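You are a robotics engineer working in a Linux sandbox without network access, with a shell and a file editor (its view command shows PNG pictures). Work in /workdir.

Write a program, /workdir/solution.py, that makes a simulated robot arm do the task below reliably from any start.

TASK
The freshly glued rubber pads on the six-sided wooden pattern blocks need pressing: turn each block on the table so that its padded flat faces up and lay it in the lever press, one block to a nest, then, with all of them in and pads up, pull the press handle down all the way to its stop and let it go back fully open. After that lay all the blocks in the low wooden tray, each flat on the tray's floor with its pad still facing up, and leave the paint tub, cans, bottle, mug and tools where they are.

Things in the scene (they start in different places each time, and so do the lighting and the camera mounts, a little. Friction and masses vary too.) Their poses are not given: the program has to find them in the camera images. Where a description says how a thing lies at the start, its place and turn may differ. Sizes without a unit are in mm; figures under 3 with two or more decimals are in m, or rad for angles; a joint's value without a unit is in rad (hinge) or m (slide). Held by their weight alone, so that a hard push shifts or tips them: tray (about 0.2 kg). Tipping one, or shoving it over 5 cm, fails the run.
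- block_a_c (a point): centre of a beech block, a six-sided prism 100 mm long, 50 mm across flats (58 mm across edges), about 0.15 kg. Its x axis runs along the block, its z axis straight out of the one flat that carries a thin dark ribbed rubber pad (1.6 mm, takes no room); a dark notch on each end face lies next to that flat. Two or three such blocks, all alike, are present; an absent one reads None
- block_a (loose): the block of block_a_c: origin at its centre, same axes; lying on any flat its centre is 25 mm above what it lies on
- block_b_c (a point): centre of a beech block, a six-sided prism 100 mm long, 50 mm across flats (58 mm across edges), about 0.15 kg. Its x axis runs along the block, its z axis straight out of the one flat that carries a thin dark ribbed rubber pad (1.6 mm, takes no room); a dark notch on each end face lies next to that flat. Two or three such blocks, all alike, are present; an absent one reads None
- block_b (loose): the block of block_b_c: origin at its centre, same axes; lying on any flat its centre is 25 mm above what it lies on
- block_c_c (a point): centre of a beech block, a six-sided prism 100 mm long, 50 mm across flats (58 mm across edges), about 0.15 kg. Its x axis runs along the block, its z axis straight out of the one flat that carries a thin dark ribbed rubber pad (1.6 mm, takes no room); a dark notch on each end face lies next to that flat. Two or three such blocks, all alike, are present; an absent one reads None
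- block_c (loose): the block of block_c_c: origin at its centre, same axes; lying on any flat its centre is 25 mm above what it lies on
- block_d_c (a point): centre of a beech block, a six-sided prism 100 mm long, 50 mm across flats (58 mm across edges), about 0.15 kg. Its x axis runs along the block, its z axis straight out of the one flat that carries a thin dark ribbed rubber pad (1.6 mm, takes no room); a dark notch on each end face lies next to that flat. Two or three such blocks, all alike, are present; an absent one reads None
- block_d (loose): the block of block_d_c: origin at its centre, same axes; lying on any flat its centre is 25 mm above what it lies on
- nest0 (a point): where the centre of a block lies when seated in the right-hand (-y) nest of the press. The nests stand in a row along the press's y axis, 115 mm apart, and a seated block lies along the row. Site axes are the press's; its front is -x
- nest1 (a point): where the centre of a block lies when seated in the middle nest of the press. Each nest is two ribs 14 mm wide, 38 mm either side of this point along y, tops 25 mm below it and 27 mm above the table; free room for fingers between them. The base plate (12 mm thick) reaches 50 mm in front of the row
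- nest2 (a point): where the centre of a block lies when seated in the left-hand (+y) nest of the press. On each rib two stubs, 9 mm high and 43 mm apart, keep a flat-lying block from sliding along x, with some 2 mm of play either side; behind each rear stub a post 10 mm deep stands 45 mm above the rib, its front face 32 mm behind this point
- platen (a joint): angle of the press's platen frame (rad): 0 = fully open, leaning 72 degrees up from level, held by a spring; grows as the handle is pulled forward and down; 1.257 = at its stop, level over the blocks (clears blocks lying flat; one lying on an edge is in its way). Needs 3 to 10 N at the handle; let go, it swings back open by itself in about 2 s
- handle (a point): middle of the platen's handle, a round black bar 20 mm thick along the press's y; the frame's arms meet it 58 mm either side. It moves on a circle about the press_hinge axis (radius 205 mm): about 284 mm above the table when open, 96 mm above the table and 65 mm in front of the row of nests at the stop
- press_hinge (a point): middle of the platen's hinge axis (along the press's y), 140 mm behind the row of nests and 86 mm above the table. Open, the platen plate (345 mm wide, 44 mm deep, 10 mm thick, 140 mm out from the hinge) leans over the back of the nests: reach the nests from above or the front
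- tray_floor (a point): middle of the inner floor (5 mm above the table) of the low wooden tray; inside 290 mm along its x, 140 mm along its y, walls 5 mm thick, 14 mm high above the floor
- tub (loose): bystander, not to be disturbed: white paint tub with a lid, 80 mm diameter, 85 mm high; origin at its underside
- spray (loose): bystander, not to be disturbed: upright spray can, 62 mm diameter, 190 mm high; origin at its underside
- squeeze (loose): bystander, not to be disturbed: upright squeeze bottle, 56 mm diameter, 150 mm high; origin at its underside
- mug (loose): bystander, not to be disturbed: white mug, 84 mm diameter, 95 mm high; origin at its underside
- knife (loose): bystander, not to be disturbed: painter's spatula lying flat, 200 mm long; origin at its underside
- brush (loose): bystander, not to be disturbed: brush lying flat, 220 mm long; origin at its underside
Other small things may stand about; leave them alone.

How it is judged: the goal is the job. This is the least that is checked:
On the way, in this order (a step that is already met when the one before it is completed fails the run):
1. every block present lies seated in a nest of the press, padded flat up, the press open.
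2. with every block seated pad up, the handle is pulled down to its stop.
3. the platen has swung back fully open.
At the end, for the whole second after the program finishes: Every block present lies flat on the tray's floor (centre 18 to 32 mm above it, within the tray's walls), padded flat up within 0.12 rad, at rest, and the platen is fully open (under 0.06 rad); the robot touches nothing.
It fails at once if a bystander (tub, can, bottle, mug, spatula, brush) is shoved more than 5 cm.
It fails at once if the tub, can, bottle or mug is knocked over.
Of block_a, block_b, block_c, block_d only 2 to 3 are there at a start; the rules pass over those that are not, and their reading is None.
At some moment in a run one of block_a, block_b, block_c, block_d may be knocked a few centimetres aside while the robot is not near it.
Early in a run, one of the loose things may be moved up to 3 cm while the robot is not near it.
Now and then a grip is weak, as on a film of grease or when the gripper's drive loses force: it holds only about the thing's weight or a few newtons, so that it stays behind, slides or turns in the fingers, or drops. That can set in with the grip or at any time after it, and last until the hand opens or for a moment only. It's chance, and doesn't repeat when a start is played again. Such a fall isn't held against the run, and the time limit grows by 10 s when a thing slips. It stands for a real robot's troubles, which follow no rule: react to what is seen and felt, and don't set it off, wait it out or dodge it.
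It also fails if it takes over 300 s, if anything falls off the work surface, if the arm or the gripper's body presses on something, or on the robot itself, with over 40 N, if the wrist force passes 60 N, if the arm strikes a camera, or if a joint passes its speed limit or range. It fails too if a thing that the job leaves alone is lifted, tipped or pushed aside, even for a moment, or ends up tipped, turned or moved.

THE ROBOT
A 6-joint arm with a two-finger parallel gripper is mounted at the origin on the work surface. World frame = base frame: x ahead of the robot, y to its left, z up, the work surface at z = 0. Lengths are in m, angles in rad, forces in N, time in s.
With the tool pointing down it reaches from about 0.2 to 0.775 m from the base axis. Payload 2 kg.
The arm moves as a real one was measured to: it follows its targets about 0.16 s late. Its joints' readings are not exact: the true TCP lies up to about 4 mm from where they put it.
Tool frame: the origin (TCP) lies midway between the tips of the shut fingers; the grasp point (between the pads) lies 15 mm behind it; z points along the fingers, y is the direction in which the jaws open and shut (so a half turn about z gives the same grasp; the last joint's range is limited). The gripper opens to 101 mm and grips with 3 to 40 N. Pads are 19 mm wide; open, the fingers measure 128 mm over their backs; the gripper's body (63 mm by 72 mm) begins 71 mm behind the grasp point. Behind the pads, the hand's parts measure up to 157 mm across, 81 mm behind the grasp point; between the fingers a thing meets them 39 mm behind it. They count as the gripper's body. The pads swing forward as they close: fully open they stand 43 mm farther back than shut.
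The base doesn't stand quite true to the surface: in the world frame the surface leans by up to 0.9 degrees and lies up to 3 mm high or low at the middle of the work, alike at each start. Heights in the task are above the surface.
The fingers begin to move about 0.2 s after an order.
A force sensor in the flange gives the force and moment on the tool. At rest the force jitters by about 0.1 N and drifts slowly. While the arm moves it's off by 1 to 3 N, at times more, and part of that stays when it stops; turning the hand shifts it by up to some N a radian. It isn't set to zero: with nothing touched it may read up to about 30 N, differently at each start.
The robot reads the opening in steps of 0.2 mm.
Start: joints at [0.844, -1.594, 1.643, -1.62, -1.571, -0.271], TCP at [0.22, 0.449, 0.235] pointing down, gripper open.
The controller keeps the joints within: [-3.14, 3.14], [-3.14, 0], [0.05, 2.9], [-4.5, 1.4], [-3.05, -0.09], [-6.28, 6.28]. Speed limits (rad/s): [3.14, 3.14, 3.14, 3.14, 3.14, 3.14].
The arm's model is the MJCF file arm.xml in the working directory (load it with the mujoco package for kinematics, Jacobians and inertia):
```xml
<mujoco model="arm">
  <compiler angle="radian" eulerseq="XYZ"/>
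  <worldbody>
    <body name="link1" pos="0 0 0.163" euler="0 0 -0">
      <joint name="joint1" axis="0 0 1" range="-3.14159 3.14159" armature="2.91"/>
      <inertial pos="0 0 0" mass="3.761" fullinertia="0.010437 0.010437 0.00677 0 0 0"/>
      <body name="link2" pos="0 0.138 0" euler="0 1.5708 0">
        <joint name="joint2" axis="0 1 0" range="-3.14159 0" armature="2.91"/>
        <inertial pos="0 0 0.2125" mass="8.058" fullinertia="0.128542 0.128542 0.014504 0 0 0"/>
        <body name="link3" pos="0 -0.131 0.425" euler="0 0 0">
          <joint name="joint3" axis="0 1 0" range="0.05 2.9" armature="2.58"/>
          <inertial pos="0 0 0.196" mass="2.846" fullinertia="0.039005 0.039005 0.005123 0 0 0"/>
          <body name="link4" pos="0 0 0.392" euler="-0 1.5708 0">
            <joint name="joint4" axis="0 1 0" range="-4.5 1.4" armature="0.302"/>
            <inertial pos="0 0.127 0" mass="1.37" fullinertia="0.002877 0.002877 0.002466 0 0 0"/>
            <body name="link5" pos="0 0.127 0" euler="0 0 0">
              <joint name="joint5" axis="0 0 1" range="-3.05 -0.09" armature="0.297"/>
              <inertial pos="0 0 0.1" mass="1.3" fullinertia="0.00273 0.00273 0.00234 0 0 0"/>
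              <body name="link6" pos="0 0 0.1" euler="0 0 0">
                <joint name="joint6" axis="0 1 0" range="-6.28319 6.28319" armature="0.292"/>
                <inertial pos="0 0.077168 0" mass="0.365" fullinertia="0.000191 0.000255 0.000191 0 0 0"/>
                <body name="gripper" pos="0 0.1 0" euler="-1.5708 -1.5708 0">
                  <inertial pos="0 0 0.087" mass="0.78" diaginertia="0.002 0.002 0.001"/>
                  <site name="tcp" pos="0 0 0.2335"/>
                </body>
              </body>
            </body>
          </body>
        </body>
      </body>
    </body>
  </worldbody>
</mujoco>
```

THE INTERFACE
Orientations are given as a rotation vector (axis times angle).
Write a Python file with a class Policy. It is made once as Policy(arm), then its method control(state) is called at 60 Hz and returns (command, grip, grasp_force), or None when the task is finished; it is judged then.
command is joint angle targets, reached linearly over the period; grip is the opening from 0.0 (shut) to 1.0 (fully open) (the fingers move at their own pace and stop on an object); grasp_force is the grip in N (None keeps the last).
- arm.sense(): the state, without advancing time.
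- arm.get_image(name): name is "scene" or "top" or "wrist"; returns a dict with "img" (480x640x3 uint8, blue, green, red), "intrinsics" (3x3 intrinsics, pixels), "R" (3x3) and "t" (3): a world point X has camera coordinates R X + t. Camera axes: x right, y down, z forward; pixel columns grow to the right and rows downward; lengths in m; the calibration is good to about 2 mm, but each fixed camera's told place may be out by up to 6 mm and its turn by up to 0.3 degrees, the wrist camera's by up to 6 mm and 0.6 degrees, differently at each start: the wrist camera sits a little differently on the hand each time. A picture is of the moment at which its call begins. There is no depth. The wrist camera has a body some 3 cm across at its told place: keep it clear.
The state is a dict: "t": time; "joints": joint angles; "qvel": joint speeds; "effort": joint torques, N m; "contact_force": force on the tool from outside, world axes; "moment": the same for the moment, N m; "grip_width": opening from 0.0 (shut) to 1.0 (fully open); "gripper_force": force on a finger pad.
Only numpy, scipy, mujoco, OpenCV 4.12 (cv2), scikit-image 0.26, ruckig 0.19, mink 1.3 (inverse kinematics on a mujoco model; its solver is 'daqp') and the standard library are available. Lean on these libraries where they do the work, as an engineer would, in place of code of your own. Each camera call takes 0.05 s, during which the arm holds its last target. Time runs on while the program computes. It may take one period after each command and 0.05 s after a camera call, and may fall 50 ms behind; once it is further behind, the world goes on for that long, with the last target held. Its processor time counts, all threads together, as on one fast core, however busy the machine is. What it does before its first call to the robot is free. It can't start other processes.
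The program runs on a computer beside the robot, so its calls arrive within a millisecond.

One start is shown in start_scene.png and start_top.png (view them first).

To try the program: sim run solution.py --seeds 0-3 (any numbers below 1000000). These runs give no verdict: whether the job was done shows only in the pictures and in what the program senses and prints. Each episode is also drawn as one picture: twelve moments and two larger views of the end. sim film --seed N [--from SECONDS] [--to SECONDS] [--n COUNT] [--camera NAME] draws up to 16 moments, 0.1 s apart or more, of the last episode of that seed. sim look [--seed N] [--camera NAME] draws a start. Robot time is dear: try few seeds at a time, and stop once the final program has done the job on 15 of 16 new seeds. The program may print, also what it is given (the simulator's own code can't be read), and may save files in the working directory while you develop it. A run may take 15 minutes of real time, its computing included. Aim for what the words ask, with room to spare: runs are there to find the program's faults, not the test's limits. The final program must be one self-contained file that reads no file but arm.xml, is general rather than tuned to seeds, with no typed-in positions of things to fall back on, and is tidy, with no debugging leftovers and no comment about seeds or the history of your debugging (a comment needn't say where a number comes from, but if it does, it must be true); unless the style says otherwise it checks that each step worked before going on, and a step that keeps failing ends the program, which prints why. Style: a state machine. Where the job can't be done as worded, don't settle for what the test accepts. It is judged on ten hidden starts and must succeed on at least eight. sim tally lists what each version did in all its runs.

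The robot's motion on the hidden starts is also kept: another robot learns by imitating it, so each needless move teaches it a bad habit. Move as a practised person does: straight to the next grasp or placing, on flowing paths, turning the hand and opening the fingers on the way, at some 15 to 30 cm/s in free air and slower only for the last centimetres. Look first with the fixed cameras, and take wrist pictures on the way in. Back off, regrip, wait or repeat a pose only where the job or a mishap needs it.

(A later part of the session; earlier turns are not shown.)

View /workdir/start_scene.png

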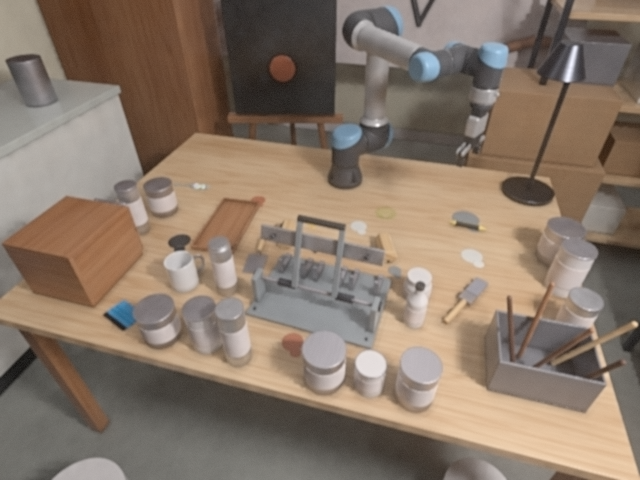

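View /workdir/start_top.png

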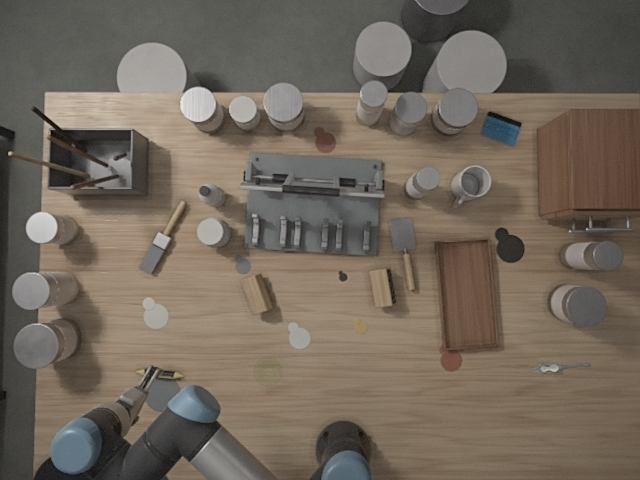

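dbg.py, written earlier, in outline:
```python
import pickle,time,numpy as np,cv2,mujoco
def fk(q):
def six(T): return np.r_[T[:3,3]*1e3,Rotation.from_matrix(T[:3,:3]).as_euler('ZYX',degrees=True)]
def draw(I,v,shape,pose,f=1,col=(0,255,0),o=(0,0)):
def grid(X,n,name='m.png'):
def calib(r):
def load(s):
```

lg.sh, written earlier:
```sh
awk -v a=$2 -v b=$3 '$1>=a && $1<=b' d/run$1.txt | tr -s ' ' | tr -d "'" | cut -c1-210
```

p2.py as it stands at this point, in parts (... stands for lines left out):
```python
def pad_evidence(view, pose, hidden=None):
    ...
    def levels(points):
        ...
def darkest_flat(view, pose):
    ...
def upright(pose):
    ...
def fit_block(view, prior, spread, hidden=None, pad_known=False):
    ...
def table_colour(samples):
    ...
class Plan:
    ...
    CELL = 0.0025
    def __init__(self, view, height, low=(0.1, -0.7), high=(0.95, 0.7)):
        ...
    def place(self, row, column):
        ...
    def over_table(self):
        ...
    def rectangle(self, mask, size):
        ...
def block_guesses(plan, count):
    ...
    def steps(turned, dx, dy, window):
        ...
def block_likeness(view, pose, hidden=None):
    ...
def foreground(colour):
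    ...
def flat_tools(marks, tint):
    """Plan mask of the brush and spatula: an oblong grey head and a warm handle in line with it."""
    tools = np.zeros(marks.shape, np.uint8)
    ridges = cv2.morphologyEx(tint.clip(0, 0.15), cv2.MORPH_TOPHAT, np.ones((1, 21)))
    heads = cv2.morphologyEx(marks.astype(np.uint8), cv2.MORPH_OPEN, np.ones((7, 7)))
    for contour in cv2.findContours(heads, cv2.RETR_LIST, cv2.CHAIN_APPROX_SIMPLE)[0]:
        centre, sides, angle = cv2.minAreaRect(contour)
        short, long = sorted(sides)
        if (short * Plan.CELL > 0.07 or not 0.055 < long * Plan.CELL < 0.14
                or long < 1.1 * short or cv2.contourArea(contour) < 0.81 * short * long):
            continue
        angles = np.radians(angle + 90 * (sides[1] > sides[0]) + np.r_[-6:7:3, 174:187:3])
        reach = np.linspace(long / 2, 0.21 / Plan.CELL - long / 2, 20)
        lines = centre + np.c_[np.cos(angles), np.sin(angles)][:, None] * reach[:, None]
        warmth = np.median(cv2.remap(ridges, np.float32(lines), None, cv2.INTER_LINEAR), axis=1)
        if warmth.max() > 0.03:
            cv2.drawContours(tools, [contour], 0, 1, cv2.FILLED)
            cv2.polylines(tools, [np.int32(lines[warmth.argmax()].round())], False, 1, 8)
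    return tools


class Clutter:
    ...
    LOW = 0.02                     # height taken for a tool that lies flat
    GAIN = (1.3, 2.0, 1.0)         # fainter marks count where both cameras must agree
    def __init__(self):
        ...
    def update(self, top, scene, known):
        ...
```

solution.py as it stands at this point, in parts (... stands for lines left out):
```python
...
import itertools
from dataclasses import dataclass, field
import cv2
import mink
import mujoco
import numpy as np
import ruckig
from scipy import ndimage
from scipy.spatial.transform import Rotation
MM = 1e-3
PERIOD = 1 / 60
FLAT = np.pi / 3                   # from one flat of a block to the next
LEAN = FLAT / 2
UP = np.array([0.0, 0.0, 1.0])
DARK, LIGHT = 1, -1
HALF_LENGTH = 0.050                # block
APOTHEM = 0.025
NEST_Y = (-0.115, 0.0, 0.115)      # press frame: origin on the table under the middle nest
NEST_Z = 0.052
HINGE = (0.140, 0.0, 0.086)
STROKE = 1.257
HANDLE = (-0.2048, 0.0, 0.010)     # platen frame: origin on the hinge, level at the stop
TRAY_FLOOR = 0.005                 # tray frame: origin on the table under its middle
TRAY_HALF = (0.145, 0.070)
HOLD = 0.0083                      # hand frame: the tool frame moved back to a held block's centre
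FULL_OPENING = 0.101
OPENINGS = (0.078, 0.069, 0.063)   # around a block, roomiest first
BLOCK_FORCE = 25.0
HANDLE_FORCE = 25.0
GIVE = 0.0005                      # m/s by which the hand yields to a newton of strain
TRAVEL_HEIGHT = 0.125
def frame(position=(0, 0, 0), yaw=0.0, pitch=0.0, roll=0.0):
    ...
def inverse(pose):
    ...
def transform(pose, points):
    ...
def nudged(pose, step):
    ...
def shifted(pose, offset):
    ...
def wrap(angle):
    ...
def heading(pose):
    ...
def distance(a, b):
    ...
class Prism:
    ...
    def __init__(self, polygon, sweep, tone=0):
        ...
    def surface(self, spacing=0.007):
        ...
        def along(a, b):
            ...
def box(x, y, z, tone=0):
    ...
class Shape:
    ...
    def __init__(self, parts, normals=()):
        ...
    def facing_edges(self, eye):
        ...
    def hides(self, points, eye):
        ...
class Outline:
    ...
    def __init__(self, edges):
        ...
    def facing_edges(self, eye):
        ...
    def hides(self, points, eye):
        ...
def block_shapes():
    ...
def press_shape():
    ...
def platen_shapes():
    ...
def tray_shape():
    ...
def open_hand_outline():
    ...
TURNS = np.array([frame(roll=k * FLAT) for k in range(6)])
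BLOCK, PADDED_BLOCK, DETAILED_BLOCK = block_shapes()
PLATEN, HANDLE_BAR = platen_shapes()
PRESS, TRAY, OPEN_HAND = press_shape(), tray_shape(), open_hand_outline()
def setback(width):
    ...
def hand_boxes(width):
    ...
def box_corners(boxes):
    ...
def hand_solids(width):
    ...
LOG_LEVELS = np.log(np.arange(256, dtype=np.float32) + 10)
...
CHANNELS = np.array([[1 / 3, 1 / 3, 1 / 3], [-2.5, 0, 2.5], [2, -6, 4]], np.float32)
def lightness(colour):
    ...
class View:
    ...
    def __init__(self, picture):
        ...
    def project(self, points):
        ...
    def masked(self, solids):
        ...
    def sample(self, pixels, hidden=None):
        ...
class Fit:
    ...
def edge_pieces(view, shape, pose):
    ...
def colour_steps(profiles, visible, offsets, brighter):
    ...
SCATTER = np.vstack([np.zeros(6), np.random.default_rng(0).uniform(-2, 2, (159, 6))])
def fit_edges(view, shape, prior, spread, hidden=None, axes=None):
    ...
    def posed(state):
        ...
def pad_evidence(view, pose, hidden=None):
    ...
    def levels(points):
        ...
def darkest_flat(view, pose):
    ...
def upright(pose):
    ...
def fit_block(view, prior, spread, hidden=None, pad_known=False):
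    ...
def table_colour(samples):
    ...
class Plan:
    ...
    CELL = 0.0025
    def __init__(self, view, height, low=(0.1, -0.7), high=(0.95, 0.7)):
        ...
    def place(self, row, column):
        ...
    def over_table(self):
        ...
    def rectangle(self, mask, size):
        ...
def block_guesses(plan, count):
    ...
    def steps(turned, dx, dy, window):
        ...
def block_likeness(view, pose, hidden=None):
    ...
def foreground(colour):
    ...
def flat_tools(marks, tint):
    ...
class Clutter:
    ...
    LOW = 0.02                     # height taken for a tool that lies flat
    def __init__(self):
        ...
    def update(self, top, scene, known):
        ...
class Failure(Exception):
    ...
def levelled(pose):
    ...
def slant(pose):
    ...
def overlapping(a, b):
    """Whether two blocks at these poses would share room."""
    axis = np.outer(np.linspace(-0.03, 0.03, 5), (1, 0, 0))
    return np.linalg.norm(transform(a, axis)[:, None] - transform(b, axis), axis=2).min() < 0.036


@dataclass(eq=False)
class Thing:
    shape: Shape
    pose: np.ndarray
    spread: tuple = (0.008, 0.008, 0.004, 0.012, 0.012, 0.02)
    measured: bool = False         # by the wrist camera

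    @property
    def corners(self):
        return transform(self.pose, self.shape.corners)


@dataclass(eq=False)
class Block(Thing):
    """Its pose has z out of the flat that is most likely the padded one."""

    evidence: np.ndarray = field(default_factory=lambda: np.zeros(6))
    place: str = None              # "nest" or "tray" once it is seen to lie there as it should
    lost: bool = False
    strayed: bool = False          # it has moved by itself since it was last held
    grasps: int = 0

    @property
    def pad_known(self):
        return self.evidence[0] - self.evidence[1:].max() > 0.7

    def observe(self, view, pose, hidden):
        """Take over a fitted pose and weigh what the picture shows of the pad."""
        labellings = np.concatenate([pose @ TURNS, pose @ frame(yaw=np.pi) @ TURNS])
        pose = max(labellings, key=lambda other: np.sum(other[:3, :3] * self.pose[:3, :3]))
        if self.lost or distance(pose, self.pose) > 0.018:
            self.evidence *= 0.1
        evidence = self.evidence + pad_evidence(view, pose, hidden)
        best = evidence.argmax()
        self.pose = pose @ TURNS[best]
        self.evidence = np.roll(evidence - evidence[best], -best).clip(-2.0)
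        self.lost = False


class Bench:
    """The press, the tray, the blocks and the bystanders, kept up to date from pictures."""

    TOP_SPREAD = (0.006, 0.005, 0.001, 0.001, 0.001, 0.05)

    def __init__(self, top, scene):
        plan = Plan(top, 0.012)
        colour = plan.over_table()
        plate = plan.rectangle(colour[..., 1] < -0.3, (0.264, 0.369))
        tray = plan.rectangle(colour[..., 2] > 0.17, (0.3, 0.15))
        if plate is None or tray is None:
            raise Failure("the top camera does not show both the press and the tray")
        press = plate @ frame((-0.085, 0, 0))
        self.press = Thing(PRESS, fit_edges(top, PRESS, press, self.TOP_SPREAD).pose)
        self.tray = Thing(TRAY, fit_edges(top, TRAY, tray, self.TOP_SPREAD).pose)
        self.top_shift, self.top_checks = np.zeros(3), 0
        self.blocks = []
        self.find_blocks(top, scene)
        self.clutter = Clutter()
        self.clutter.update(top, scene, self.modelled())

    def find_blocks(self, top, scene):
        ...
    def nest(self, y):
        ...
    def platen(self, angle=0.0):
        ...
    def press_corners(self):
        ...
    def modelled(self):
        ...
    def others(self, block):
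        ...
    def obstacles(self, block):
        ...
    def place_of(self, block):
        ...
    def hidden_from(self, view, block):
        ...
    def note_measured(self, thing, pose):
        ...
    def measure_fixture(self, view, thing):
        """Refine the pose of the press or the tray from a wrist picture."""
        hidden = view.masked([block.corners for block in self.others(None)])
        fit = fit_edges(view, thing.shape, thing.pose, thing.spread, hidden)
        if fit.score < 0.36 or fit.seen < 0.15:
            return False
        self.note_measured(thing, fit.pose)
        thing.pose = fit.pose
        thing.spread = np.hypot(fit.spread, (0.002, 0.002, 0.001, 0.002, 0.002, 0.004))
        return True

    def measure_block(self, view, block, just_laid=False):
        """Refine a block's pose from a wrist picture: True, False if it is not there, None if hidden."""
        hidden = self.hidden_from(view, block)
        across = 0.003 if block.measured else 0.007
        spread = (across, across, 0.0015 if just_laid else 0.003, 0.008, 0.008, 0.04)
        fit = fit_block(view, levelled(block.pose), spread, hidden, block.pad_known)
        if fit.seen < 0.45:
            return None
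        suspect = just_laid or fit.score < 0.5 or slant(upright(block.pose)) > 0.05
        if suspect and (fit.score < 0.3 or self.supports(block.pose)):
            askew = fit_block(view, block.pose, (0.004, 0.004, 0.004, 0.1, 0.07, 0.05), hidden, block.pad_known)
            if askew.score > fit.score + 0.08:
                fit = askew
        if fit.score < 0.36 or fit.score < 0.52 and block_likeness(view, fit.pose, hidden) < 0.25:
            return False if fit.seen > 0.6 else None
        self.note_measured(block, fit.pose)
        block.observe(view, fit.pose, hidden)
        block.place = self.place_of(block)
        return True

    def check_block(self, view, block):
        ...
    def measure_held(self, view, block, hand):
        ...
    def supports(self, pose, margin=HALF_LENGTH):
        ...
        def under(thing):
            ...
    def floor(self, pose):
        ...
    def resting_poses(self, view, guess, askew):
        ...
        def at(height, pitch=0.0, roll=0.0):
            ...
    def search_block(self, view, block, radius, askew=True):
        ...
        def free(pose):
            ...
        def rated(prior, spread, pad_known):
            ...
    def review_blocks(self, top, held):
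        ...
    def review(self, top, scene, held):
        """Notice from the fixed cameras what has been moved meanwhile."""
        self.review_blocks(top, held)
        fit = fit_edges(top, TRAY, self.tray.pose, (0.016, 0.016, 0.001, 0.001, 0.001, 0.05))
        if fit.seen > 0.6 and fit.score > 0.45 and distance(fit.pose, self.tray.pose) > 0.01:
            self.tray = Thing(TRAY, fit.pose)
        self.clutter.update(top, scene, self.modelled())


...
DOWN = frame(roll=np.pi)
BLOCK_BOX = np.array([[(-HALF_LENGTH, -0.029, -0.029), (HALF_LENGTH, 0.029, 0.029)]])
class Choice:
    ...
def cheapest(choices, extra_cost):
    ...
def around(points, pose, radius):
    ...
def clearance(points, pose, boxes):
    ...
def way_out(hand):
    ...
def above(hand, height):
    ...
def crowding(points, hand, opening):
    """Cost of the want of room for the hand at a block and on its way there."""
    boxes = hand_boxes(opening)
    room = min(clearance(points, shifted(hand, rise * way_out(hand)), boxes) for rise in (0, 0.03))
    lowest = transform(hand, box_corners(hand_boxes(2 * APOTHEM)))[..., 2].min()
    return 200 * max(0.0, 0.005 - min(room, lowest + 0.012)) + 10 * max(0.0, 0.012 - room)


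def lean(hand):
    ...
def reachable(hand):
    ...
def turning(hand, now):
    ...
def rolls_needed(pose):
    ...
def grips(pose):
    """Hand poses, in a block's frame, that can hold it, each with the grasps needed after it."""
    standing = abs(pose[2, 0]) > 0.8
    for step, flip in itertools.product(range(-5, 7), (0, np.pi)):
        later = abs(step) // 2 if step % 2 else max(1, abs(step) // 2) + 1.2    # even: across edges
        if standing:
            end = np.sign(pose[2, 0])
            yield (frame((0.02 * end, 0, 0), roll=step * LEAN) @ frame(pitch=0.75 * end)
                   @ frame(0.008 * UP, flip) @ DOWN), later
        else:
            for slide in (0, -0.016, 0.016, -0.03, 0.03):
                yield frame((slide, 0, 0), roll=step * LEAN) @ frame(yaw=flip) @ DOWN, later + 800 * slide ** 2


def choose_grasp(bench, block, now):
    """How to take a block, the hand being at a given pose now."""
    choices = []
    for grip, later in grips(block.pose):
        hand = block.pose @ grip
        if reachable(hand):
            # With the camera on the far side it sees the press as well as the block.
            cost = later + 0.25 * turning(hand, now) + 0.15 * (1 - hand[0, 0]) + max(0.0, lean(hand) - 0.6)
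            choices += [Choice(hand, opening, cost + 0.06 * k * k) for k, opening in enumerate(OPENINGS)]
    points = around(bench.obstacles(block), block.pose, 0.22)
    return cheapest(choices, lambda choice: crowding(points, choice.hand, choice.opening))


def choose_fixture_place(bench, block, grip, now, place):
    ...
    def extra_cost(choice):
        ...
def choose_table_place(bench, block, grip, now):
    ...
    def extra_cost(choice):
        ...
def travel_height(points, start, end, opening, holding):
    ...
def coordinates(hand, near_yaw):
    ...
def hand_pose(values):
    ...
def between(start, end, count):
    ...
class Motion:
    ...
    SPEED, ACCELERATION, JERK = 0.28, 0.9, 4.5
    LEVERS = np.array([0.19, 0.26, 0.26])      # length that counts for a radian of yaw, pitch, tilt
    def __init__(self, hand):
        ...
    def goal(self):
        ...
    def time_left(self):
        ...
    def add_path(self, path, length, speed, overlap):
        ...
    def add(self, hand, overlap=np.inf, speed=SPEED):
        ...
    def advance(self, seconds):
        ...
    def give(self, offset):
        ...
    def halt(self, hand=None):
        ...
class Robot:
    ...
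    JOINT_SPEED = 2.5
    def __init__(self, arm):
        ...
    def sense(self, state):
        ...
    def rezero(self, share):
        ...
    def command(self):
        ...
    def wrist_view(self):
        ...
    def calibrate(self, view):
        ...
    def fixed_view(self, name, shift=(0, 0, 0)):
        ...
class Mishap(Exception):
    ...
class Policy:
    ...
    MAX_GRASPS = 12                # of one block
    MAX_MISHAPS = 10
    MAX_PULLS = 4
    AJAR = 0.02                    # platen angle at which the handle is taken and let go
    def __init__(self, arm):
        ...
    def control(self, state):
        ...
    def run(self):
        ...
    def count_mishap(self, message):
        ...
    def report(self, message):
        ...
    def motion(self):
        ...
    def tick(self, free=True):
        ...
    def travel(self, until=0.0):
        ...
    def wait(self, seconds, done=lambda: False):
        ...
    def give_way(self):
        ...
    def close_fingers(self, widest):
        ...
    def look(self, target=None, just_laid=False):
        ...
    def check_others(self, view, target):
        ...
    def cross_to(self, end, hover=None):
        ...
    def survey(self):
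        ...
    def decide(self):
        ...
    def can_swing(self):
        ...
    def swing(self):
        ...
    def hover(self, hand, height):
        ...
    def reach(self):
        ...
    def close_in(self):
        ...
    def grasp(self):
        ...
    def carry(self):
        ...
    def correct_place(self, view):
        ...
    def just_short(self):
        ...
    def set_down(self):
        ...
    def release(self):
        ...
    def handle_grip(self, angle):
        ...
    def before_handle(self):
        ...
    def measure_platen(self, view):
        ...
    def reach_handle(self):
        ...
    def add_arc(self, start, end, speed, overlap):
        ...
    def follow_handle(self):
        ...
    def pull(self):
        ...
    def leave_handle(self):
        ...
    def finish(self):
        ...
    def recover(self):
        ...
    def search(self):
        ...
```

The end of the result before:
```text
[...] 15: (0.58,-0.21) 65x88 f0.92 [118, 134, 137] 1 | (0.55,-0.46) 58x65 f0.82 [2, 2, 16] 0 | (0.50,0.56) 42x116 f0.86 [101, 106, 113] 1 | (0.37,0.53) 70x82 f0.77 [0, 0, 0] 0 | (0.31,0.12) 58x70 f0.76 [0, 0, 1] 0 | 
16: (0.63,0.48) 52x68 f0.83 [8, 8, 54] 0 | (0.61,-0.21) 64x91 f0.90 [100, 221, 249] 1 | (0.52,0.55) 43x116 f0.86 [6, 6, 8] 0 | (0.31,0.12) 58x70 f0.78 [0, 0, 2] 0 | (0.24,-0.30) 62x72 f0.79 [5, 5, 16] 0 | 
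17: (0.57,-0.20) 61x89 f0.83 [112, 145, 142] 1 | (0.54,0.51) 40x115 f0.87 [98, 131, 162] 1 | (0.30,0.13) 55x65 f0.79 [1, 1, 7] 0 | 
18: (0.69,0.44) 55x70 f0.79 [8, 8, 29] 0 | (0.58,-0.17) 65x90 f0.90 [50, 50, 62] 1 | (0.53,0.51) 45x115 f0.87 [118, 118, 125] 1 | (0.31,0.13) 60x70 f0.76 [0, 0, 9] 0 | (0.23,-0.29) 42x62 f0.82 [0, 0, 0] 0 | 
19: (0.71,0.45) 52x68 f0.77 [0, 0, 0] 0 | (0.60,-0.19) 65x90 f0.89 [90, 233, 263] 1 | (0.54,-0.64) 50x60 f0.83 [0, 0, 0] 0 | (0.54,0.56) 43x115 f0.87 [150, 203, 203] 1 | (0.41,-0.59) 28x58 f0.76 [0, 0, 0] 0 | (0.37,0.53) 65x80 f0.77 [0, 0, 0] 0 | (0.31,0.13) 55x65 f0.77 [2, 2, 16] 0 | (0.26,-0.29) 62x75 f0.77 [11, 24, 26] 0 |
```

```bash
cd /workdir && sh lg.sh 9 18 33; python3 - <<'E'
from dbg import *
TR,P=load(9);np.set_printoptions(precision=1)
for r in TR[(TR[:,0]>22.3)&(TR[:,0]<24.1)][::4]:print(r[:12])
E
sh lg.sh 8 41 66 | grep -v "e_block"
```

```text
 18.88 SEARCH 0 hand [574.9 -23.2 159.7 -89.4 0.5 30.1] F [ 0.4 -0.1 -0.5] w69.1 sq0
 18.88 h_block #20 0 True [0.61/0.8, L0.95, 0.40/0.8] [478. -69.7 25.9 -54.8 0.2 59. ] d [-114.4 -46.3 -72.8] 0.00 None 72ms
 18.88 REACH 0 hand [574.9 -23.2 159.7 -89.4 0.5 30.1] F [0. 0. 0.] w69.1 sq0 to [478. -69.7 25.9 -54.8 0.2 29. ] 78.00 0.21 None
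 19.32 e_block #21 0 True [0.49/1.0, L0.96] [477.3 -69.5 24.4 -54.6 -0.4 120. ] d [-0.7 0.1 -1.5] 0.00 None 8ms
 19.52 e_block #22 0 True [0.47/0.9, 0.47/0.9, L0.97] [476.7 -69.8 24. -54.8 -0.5 179.9] d [-0.6 -0.2 -0.4] -1.50 None 16ms
 20.65 e_block #23 0 True [0.61/1.0] [477.7 -68.2 22.8 -54.6 -0.5 179.9] d [ 1. 1.6 -1.2] -2.00 None 8ms
 21.95 GRASP 0 hand [477.1 -68.6 25. -54.7 -0.5 29.9] F [ 0.1 -0.1 -0.4] w78.1 sq0
 22.47 CARRY 0 hand [478.3 -68. 23.4 -54.6 -0.6 30. ] F [-0.1 2.9 7.2] w49.5 sq23
 22.47 SET_DOWN 0 hand [478.3 -68. 23.4 -54.6 -0.6 30. ] F [-0.1 2.9 7.2] w49.5 sq23 to [452.9 -43.2 23. -54.6 -0. -30. ] 78.00 2.14 None
 23.92 !! the hand met something
 23.92 RECOVER 0 hand [457.1 -45. 37.7 -54.7 -0.2 -25.1] F [ 7.4 -1.1 16.2] w47.6 sq26
 25.70 SEARCH 0 hand [482.3 -27.7 159.7 -54.7 -0.2 -25.1] F [ 0. -0.2 0.1] w69.1 sq0
 25.70 h_block #26 0 True [0.54/1.0, L0.97, 0.29/1.0, 0.26/0.7, 0.14/0.8, 0.28/1.0, 0.12/1.0, 0.21/1.0] [467.4 -74.8 25.8 -54.7 0.2 120. ] d [ 10.5 -29.9 -11.7] -0.20 None 463ms
 25.70 REACH 0 hand [482.3 -27.7 159.7 -54.7 -0.2 -25.1] F [0. 0. 0.] w69.1 sq0 to [467.4 -74.8 25.8 -54.7 0.2 30. ] 78.00 1.06 None
 26.45 e_block #27 0 True [0.48/1.0, L0.98] [467.3 -74.8 25. -54.4 0.2 120.1] d [-0. -0. -0.8] -0.20 None 8ms
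 26.67 e_block #28 0 True [0.45/1.0, L0.97] [467. -73.9 22.4 -54. -0.1 119.6] d [-0.3 1. -2.6] -0.20 None 8ms
 26.95 e_block #29 0 True [0.54/1.0, 0.51/1.0, L0.97] [467.2 -73.5 22. -53.6 -0.4 179.6] d [ 0.2 0.3 -0.4] -1.19 None 15ms
 28.07 e_block #30 0 True [0.60/1.0] [468.1 -72.5 22.6 -53.9 -0.5 179.9] d [0.9 1. 0.5] -2.00 None 8ms
 29.32 GRASP 0 hand [467.4 -73. 24.9 -53.9 -0.5 29.8] F [-0.2 0.2 -0.6] w78.1 sq0
 29.83 CARRY 0 hand [468.7 -72.4 23.2 -53.9 -0.5 30. ] F [0.4 2.8 7.5] w49.5 sq23
 29.83 SET_DOWN 0 hand [468.7 -72.4 23.2 -53.9 -0.5 30. ] F [0.4 2.8 7.5] w49.5 sq23 to [443.3 -47.6 22.8 -53.9 -0. -30. ] 78.00 2.14 None
 31.83 RELEASE 0 hand [443.8 -47.3 23.5 -53.9 -0. -30. ] F [-0.5 -2.3 5.2] w49.5 sq26
 32.18 e_block #33 0 True [0.59/0.7] [444. -46.9 24.3 -53. 0.1 120.1] d [0.4 0.3 1. ] -2.00 None 8ms
 32.25 SWING 0 hand [443.8 -47.3 23.9 -53.9 -0. -30. ] F [0.2 0.2 1.9] w75.6 sq0 to [444. -46.9 24.3 -53. 0.1 30.1] 78.00 1.06 None
[ 22.3 477.7 -68.2  22.8 -54.6  -0.5  29.9   0.1  -0.2  -0.2  58.1   0. ]
[ 22.4 478.  -68.   23.  -54.6  -0.5  30.    4.8   7.   15.1  49.9   7.3]
[ 22.4 478.3 -68.   23.3 -54.6  -0.6  30.   -0.1   3.2   8.1  49.5  23.3]
[ 22.5 478.2 -68.   23.4 -54.6  -0.6  30.    1.7   2.3   5.2  49.5  23.7]
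[ 22.6 478.2 -68.   23.4 -54.6  -0.6  30.    1.1  -0.1   1.6  49.5  24.3]
[ 22.6 477.8 -68.1  23.5 -54.6  -0.5  29.9  -0.3  -0.7  -2.6  49.9   8.1]
[ 22.7 477.6 -68.1  24.7 -54.6  -0.5  29.9  -1.   -1.2  -2.6  49.9   6.6]
[ 22.8 477.5 -68.   27.2 -54.7  -0.5  29.7  -1.2  -0.3  -0.7  49.9   6. ]
[ 22.9 477.3 -67.9  30.3 -54.7  -0.5  29.2  -0.8  -0.5  -0.   49.9   5.3]
[ 22.9 476.9 -67.6  33.1 -54.7  -0.5  28.2  -0.9   0.2  -0.7  49.9   6.4]
[ 23.  476.2 -66.9  34.9 -54.7  -0.4  26.5   0.8   0.4  -0.3  49.9   6.5]
[ 23.1 475.1 -65.7  35.7 -54.7  -0.4  24.    0.6  -0.8   1.8  49.9   6.9]
[ 23.1 473.8 -64.3  36.  -54.6  -0.3  20.8  -0.2  -0.8   1.3  49.9   7.8]
[ 23.2 472.4 -62.7  36.1 -54.6  -0.2  17.2   0.1  -0.2   1.4  50.1   6.5]
[ 23.2 470.9 -61.   36.3 -54.7  -0.1  13.3   1.2   0.9   4.6  48.    5.2]
[ 23.3 469.7 -59.2  36.7 -54.7  -0.1   9.4   2.3   1.9   4.1  47.4   5.7]
[ 23.4 468.2 -57.4  36.8 -54.7  -0.1   5.3   2.4   1.4   2.3  47.    5.6]
[ 23.4 466.5 -55.6  36.9 -54.7  -0.    1.2   0.9   0.8   2.2  46.6   5.7]
[ 23.5 464.8 -53.9  37.  -54.8  -0.   -2.9   1.1   0.5   2.1  46.6   5.9]
[ 23.6 463.2 -52.2  37.2 -54.8   0.   -7.    1.2   1.2   2.8  46.6   7.2]
[ 23.6 461.7 -50.5  37.4 -54.8   0.  -11.1   0.9   0.4   1.7  46.8   7. ]
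[ 23.7 459.9 -48.7  37.4 -54.8   0.  -15.1   0.3   0.4   0.6  47.4   6.6]
[ 23.8 458.4 -47.1  37.5 -54.8   0.  -19.    0.6   0.5  -0.1  48.    6.6]
[ 23.9 457.3 -45.7  37.7 -54.8   0.  -22.4   6.   -1.3   6.5  47.6  20.8]
[ 23.9 457.1 -45.   37.7 -54.7  -0.2 -25.1   7.4  -1.1  16.2  47.6  25.9]
[ 24.  457.9 -44.5  37.7 -54.6  -0.4 -26.7   8.5   0.8  27.5  47.6  30.2]
[ 24.1 458.  -44.6  38.2 -54.6  -0.3 -26.3   1.6  -3.2   3.1  47.4  20.8]
 41.13 LEAVE_HANDLE hand [671.2 76.8 280.1 91. -0.5 -8.6] F [ 1.2 -1.2 -1.1] w18.8 sq23
 41.77 platen #41 [0.49/0.7] [ 2.1 -0.5 -0. ]
 41.77 REACH 1 hand [675. 77.2 285.9 91. -0.5 -8.1] F [-0.2 0.8 0. ] w72.6 sq0 to [593.1 -35.2 53.4 90.6 -0.5 -30.3] 78.00 0.15 None
 43.95 GRASP 1 hand [592.9 -35.8 56.7 90.5 -0.4 -30.2] F [-0.6 -0.2 -0.2] w78.1 sq0
 44.47 CARRY 1 hand [594.4 -35.7 52.4 90.5 -0.4 -30.3] F [-1. 0.5 2.7] w49.5 sq25
 48.87 re_held #46 1 True [0.70/0.5] [ 479.7 -297.8 124.2 -142.7 0.3 -0.1] d [0.3 0.5 0.9] -2.00 None 8ms
 48.87 fixture #46 F True [0.63/0.4] [ 405.2 -332.7 -5.6 -5.4 0.4 -1.5] d [ 0.3 -2.7 -5.6] 8ms
 49.58 re_held #47 1 True [0.75/0.5] [ 472.1 -336.5 105.9 -96.5 -1.5 -0.2] d [ 0.1 -0. -0. ] -2.00 None 8ms
 49.58 fixture #47 F True [0.58/0.5] [ 406.3 -331.4 -11.1 -5.7 0.2 -2.6] d [ 1.1 1.3 -5.5] 8ms
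 49.65 SET_DOWN 1 hand [ 475.2 -338. 94.1 84.2 1.7 -29.1] F [ 1.7 -0.4 -2.9] w49.5 sq25 to [ 496.1 -339.6 17.8 84.3 2.8 -29.2] 78.00 0.07 tray
 50.13 RELEASE 1 hand [ 494.6 -339.4 27. 84.4 2.7 -29.1] F [-3.4 -2.5 7.6] w49.5 sq26
 50.55 REACH 0 hand [ 494.6 -339.4 27.5 84.4 2.7 -29.1] F [-0.8 0.4 2.6] w75.6 sq0 to [589.7 193.8 56.6 89.6 -0.1 -30.4] 78.00 0.17 None
 53.73 GRASP 0 hand [588.6 193.3 60.8 90.2 -0.4 -30.4] F [ 0.4 -0.4 -0.3] w78.1 sq0
 54.25 CARRY 0 hand [590.3 193.5 56.9 90.3 -0.5 -30.5] F [-1.4 -0.7 1.8] w49.5 sq26
 56.45 !! INJECT tray 0.10
 56.47 re_held #54 0 True [0.62/0.5] [ 431.2 -188.6 124.6 86. -0.5 -0.2] d [ 0.1 -0.1 -0. ] -2.00 None 4ms
 56.47 fixture #54 F True [0.56/0.3] [ 402.6 -335.6 -9.8 -5.7 0.2 -2.4] d [-3.7 -4.3 1.4] 4ms
 57.15 !! the block slipped out of the fingers
 57.15 RECOVER 0 hand [ 384.4 -330.5 104.3 84.3 0.2 -29.9] F [ 0.1 -0.3 0.5] w42.5 sq0
 58.82 SEARCH 0 hand [ 366.8 -332. 159.7 84.3 0.1 -29.8] F [ 0.4 -0.3 -0.6] w69.1 sq0
 58.82 h_block #55 0 True [0.44/1.0, L0.96, 0.17/1.0, 0.45/0.8, L0.00, 0.21/0.7, 0.46/0.9, L0.00] [ 440.3 -283.8 34.7 35.9 -11.7 55. ] d [ 55.8 46.8 -69.5] 0.00 None 323ms
 58.82 REACH 0 hand [ 366.8 -332. 159.7 84.3 0.1 -29.8] F [0. 0. 0.] w69.1 sq0 to [ 416.5 -301. 28.6 35.9 -11.7 25. ] 78.00 1.03 None
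 62.03 GRASP 0 hand [ 426.7 -293.5 35.3 36.5 -12.7 18.7] F [-0.4 0. 0.1] w63.0 sq0
 62.43 CARRY 0 hand [ 426.6 -293. 33.2 36.5 -12.8 18.6] F [ 0.4 -0.4 3.7] w49.5 sq24
 63.55 re_held #62 0 True [0.68/0.7] [ 422.6 -312.7 127.1 52.4 -9.3 32.6] d [0.6 0.1 0.6] -2.00 None 8ms
 63.55 fixture #62 F True [0.44/0.7] [ 400.4 -334.9 -7.5 -5.5 0.2 -2. ] d [-2.2 0.7 2.3] 8ms
 64.25 re_held #63 0 True [0.67/0.7] [ 386.9 -333.6 104.7 83.5 -0.6 0.7] d [-0.1 0.1 -0. ] -2.00 None 8ms
 64.25 fixture #63 F True [0.54/0.7] [ 399. -333.4 -8.7 -5.1 -0.1 -1.5] d [-1.4 1.5 -1.2] 8ms
 64.32 SET_DOWN 0 hand [ 387.9 -350.7 93.1 83.8 -0.5 -29.6] F [ 0.9 -0.5 -1.7] w49.5 sq25 to [ 407.2 -351.2 20.7 84.7 -0.9 -30.1] 78.00 0.54 tray
 65.03 RELEASE 0 hand [ 406.3 -351. 24.6 84.7 -0.9 -30. ] F [-2. 2.4 4.6] w49.5 sq26
 65.45 FINISH 0 hand [ 406.3 -351. 25.1 84.7 -0.9 -30. ] F [-0.8 0.2 2.4] w75.6 sq0
```

```bash
cd /workdir && cat > t14.py <<'E'
from dbg import *
import re
np.set_printoptions(precision=1)
X=[]
for s in (2,3,5,7,8,9,10):
    TR,P=load(s);L=open(f'd/run{s}.txt').read().split('\n');z=[]
    for i,l in enumerate(L):
        if 'SET_DOWN' in l and l.strip().endswith('tray') and 'RELEASE' in L[i+1]:z.append(round(float(re.findall(r'-?[\d.]+',L[i+1].split('hand')[1])[2])-30,1))
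    F=[(p,f) for p in P for f in p['fits'] if f[0]=='TRAY' and p['pose'][2,3]<.6][:4];print(s,'touch',z,'orig',[six(f[1])[[2,5]] for p,f in F])
    for sp in ((.008,.008,.003,.005,.005,.02),(.008,.008,.002,.003,.003,.02)):
        pose,spr=F[0][1][3],sp;out=[]
        for p,f in F:
            v=view(p);h=v.masked([transform(g[1],BLOCK.corners) for g in p['fits'] if 'BLOCK' in g[0] and g[2]>.45])
            r=fit_edges(v,TRAY,pose,spr,h);pose=r.pose;spr=np.hypot(r.spread,(.002,.002,.001,.001,.001,.004));out.append(np.r_[(six(pose)-six(f[1]))[:2],six(pose)[[2,5]],r.score*10])
            if sp[2]==.002 and s in(7,8) and len(out)<3:I=v.img.copy();I=cv2.resize(I,None,fx=1.4,fy=1.4);draw(I,v,TRAY,pose,1.4);X.append(I)
        print('    ',*out)
grid(X,2)
E
python3 t14.py
```

View /workdir/m.png

```text
2 touch [-3.0, -2.6, 0.4] orig [array([-5.7, -1.3]), array([-9.7, -2.2]), array([-8.9, -2.2]), array([-10.3,  -2.2])]
     [ 0.1  1.7 -4.4 -0.3  6.7] [-2.7  1.  -7.7 -0.7  5.8] [-2.4  2.3 -7.5 -0.8  7.2] [ 0.6  5.4 -9.2 -1.   6. ]
     [ 0.3  3.6 -1.8 -0.1  6.4] [-3.7  1.3 -7.  -0.2  5.4] [-2.1  3.1 -7.  -0.3  6.9] [ 0.8  5.6 -8.2 -0.4  5.8]
3 touch [-3.7, -4.5] orig [array([-4.4,  0.8]), array([-6.1,  1.1]), array([-6.6,  1.3]), array([-5.6,  1.2])]
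     [-0.6 -0.3 -2.9  0.2  6.2] [-0.7 -0.1 -5.4  0.4  6.7] [-0.1 -0.2 -5.7  0.5  6.4] [ 0.3 -0.1 -5.5  0.7  6.1]
     [-1.3 -0.4 -1.4  0.1  6.3] [-1.3 -0.2 -4.8  0.1  6.4] [-0.5 -0.3 -5.   0.2  6.2] [ 0.3 -0.2 -5.4  0.4  6. ]
5 touch [-2.4, -4.8] orig [array([-1.9,  0.7]), array([-5.4,  0.8]), array([-6.5,  1. ]), array([-7.6,  0.9])]
     [-0.4 -0.1 -1.4  0.2  5.8] [-3.3 -3.  -0.1  0.4  5.7] [ 0.1 -0.5 -0.3  0.5  6. ] [-2.6 -0.  -1.6  0.6  5.2]
     [-0.9 -0.1 -0.6  0.1  5.6] [-0.8 -0.2 -4.6  0.1  5.8] [-0.7 -0.2 -5.6  0.2  7. ] [-0.7 -0.1 -9.1  0.2  5.4]
7 touch [-3.3, -3.6] orig [array([-5.3, -0.8]), array([-7. , -1.5]), array([-8.4, -1. ]), array([-7.8, -1.4])]
     [-0.1  1.4 -4.1 -0.2  7.3] [-3.4  0.3 -4.9 -0.4  4.2] [-6.1  1.  -5.2 -0.2  6.3] [-2.5  0.2 -6.  -0.4  5.5]
     [-0.2  2.8 -2.2 -0.1  6.9] [-6.4  0.3 -4.6 -0.1  4.2] [-6.   1.  -5.2 -0.1  6.3] [-2.6  0.3 -5.8 -0.2  5.4]
8 touch [-3.0, -5.4] orig [array([-5.6, -1.5]), array([-11.1,  -2.6]), array([-9.8, -2.4]), array([-7.5, -2. ])]
     [-0.4  1.2 -4.8 -0.4  5.4] [-3.   1.3 -8.4 -0.7  5.1] [-3.8  3.3 -7.9 -0.7  6.2] [-0.9  0.4 -5.8 -0.5  5.4]
     [-6.5 -0.3 -1.4 -0.   5.8] [-9.3  2.1 -7.4 -0.1  4.8] [-3.8  3.8 -7.5 -0.2  6.3] [-1.   0.6 -5.9 -0.1  5.3]
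9 touch [-4.2, -4.6] orig [array([-5.4, -1. ]), array([-9.9, -2.1]), array([-7. , -1.2]), array([-8.4, -1.4])]
     [ 0.1  1.8 -4.1 -0.2  5.8] [-4.   1.  -7.2 -0.4  4.1] [-0.2  0.  -6.8 -0.2  5.4] [-1.2  0.3 -7.6 -0.3  4.8]
     [ 0.1  3.4 -1.7 -0.1  4.9] [-4.9  1.4 -6.4 -0.1  4. ] [-0.1  0.  -6.7 -0.   5.4] [-1.4  0.3 -7.5 -0.1  4.7]
10 touch [-2.1, -3.0, -4.1] orig [array([-2.1,  0.1]), array([-3.6,  0.4]), array([-3.6,  0.4]), array([-4.6,  0.5])]
     [-0.2 -0.  -1.3  0.   6.3] [ 0.2 -0.  -3.6  0.1  6.6] [ 0.6 -0.  -3.5  0.2  5.8] [ 0.1 -0.  -4.3  0.3  6.4]
     [-0.6 -0.1 -0.5  0.   6.3] [ 0.  -0.1 -3.4  0.1  6.5] [ 0.6 -0.  -3.2  0.1  5.7] [ 0.1 -0.  -4.3  0.2  6.4]
```

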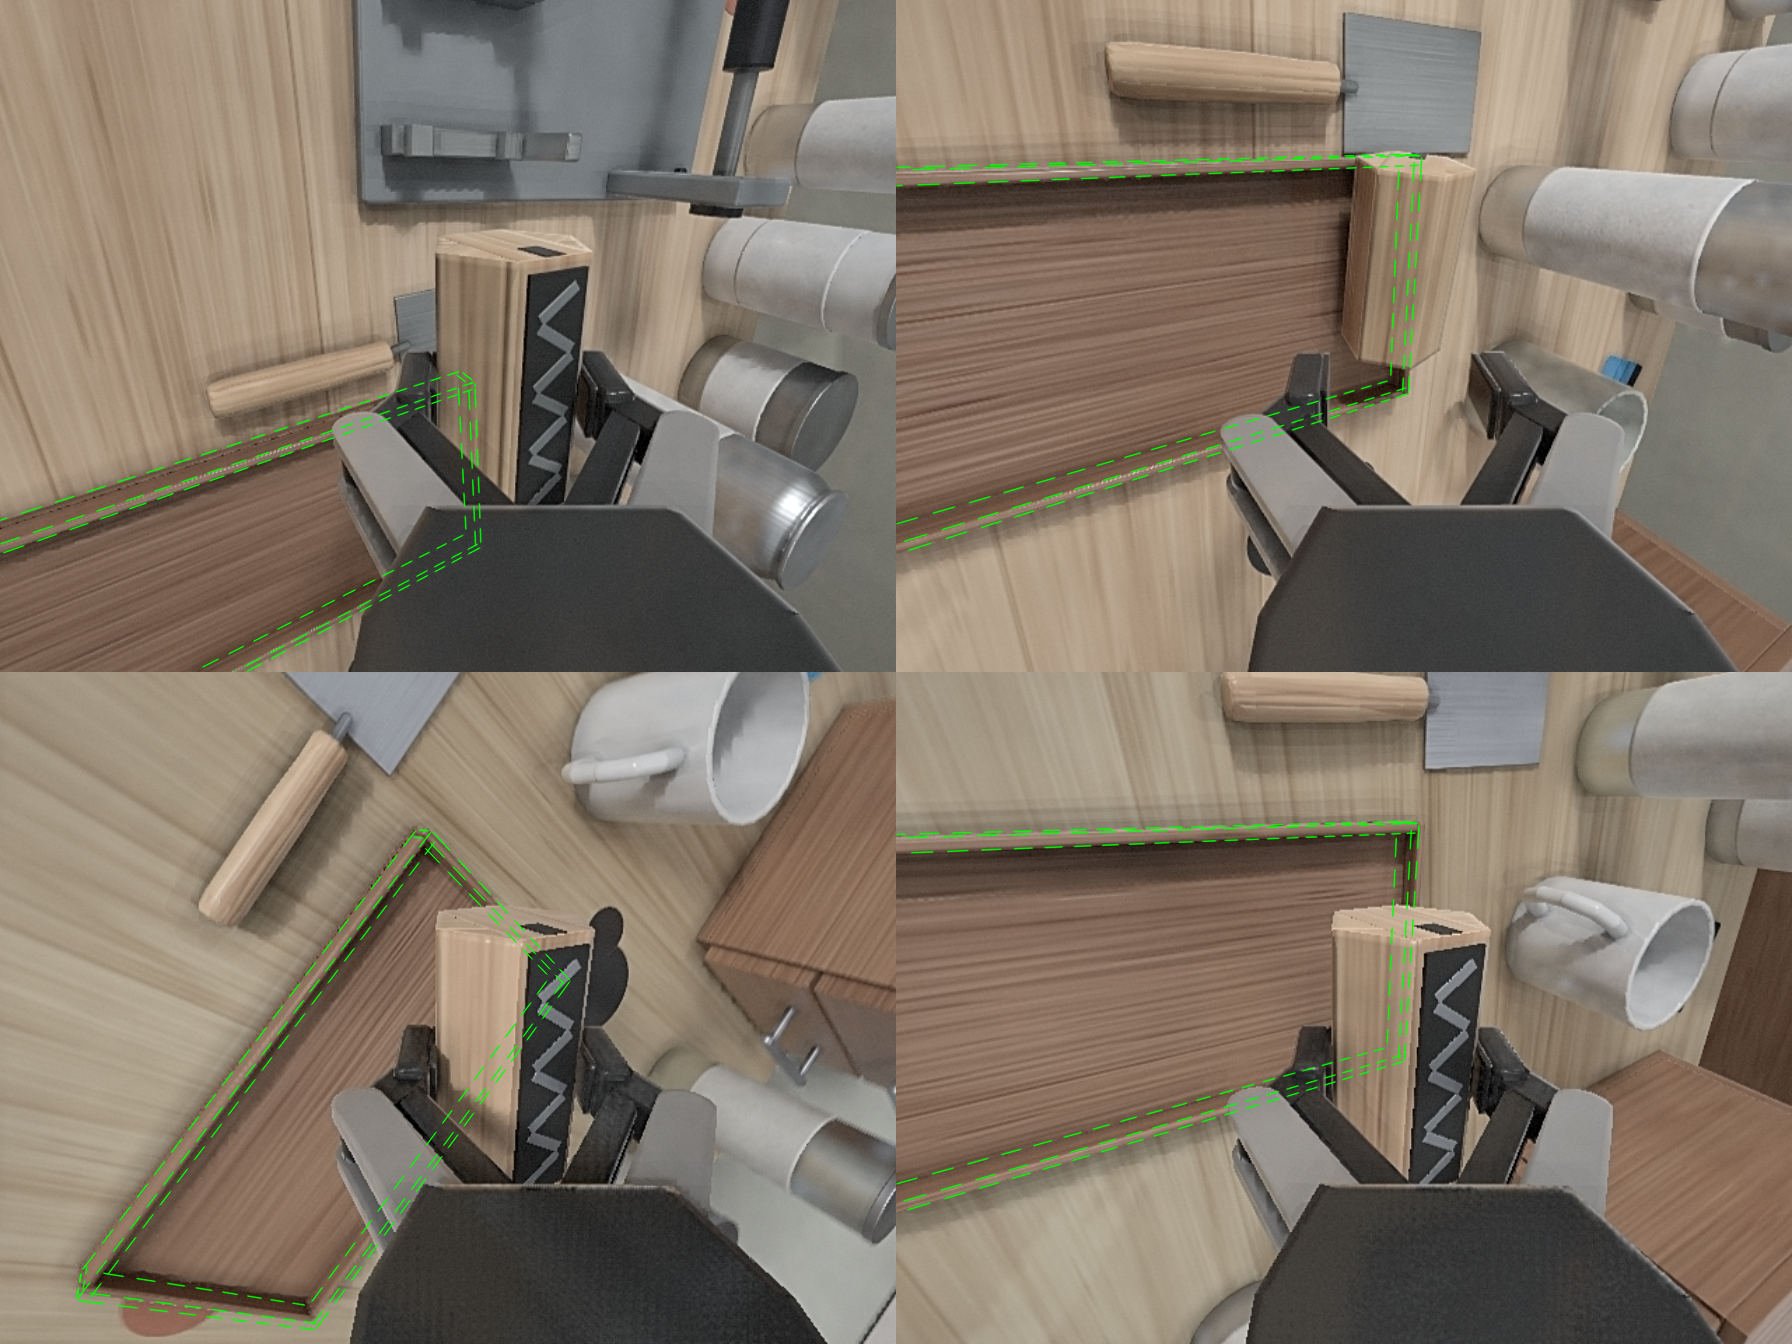

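```bash
cd /workdir && cat > e3.py <<'E'
from ed import Ed
e=Ed('p2.py')
e.r("tint.clip(0, 0.15)","tint.clip(0, 0.5)")
e.r("not 0.055 < long * Plan.CELL < 0.14","not 0.078 < long * Plan.CELL < 0.14")
e.r("""        if warmth.max() > 0.03:
            cv2.drawContours(tools, [contour], 0, 1, cv2.FILLED)
""","""        if warmth.max() > 0.03 or long > 2.3 * short:
            cv2.drawContours(tools, [contour], 0, 1, cv2.FILLED)
        if warmth.max() > 0.03:
""")
e=Ed('p3.py')
e.r("""    TOP_SPREAD = (0.006, 0.005, 0.001, 0.001, 0.001, 0.05)
""","""    TOP_SPREAD = (0.006, 0.005, 0.001, 0.001, 0.001, 0.05)
    TRAY_SPREAD = (0.008, 0.008, 0.003, 0.005, 0.005, 0.02)
""")
e.r("fit_edges(top, TRAY, tray, self.TOP_SPREAD).pose)","fit_edges(top, TRAY, tray, self.TOP_SPREAD).pose, self.TRAY_SPREAD)")
e.r("Thing(TRAY, fit.pose)","Thing(TRAY, fit.pose, self.TRAY_SPREAD)")
e.r("(0.002, 0.002, 0.001, 0.002, 0.002, 0.004))","(0.002, 0.002, 0.001, 0.0015, 0.0015, 0.004))")
e.r("""        suspect = just_laid or fit.score < 0.5 or slant(upright(block.pose)) > 0.05
        if suspect and (fit""","""        was_askew = slant(upright(block.pose)) > 0.05
        if (just_laid or was_askew or fit.score < 0.5) and (fit""")
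e.r("if askew.score > fit.score + 0.08:","if askew.score > fit.score + (-0.07 if was_askew else 0.08):")
e.r("for rise in (0, 0.03))","for rise in (0, 0.03, 0.08))")
e.cut("    standing = abs(pose[2, 0]) > 0.8","def choose_grasp",'''    for step, flip, slide in itertools.product(range(-5, 7), (0, np.pi), (0, -0.016, 0.016, -0.03, 0.03)):
        later = abs(step) // 2 if step % 2 else max(1, abs(step) // 2) + 1.2    # even: across edges
        yield frame((slide, 0, 0), roll=step * LEAN) @ frame(yaw=flip) @ DOWN, later + 800 * slide ** 2


GRIPS = list(grips())


''')
E
cat ed.py; python3 e3.py; grep -n "def grips" -A16 p3.py
```

```text
class Ed:
    def __init__(s,f): s.f=f;s.s=open(f).read()
    def r(s,a,b):
        assert s.s.count(a)==1,(s.s.count(a),a); s.s=s.s.replace(a,b); s.w()
    def cut(s,a,b,n):
        assert s.s.count(a)==1,(s.s.count(a),a); i=s.s.index(a);j=s.s.index(b,i) if b else len(s.s); s.s=s.s[:i]+n+s.s[j:]; s.w()
    def w(s): open(s.f,'w').write(s.s)
359:def grips(pose):
360-    """Hand poses, in a block's frame, that can hold it, each with the grasps needed after it."""
361-    for step, flip, slide in itertools.product(range(-5, 7), (0, np.pi), (0, -0.016, 0.016, -0.03, 0.03)):
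362-        later = abs(step) // 2 if step % 2 else max(1, abs(step) // 2) + 1.2    # even: across edges
363-        yield frame((slide, 0, 0), roll=step * LEAN) @ frame(yaw=flip) @ DOWN, later + 800 * slide ** 2
364-
365-
366-GRIPS = list(grips())
367-
368-
369-def choose_grasp(bench, block, now):
370-    """How to take a block, the hand being at a given pose now."""
371-    choices = []
372-    for grip, later in grips(block.pose):
373-        hand = block.pose @ grip
374-        if reachable(hand):
375-            # With the camera on the far side it sees the press as well as the block.
```

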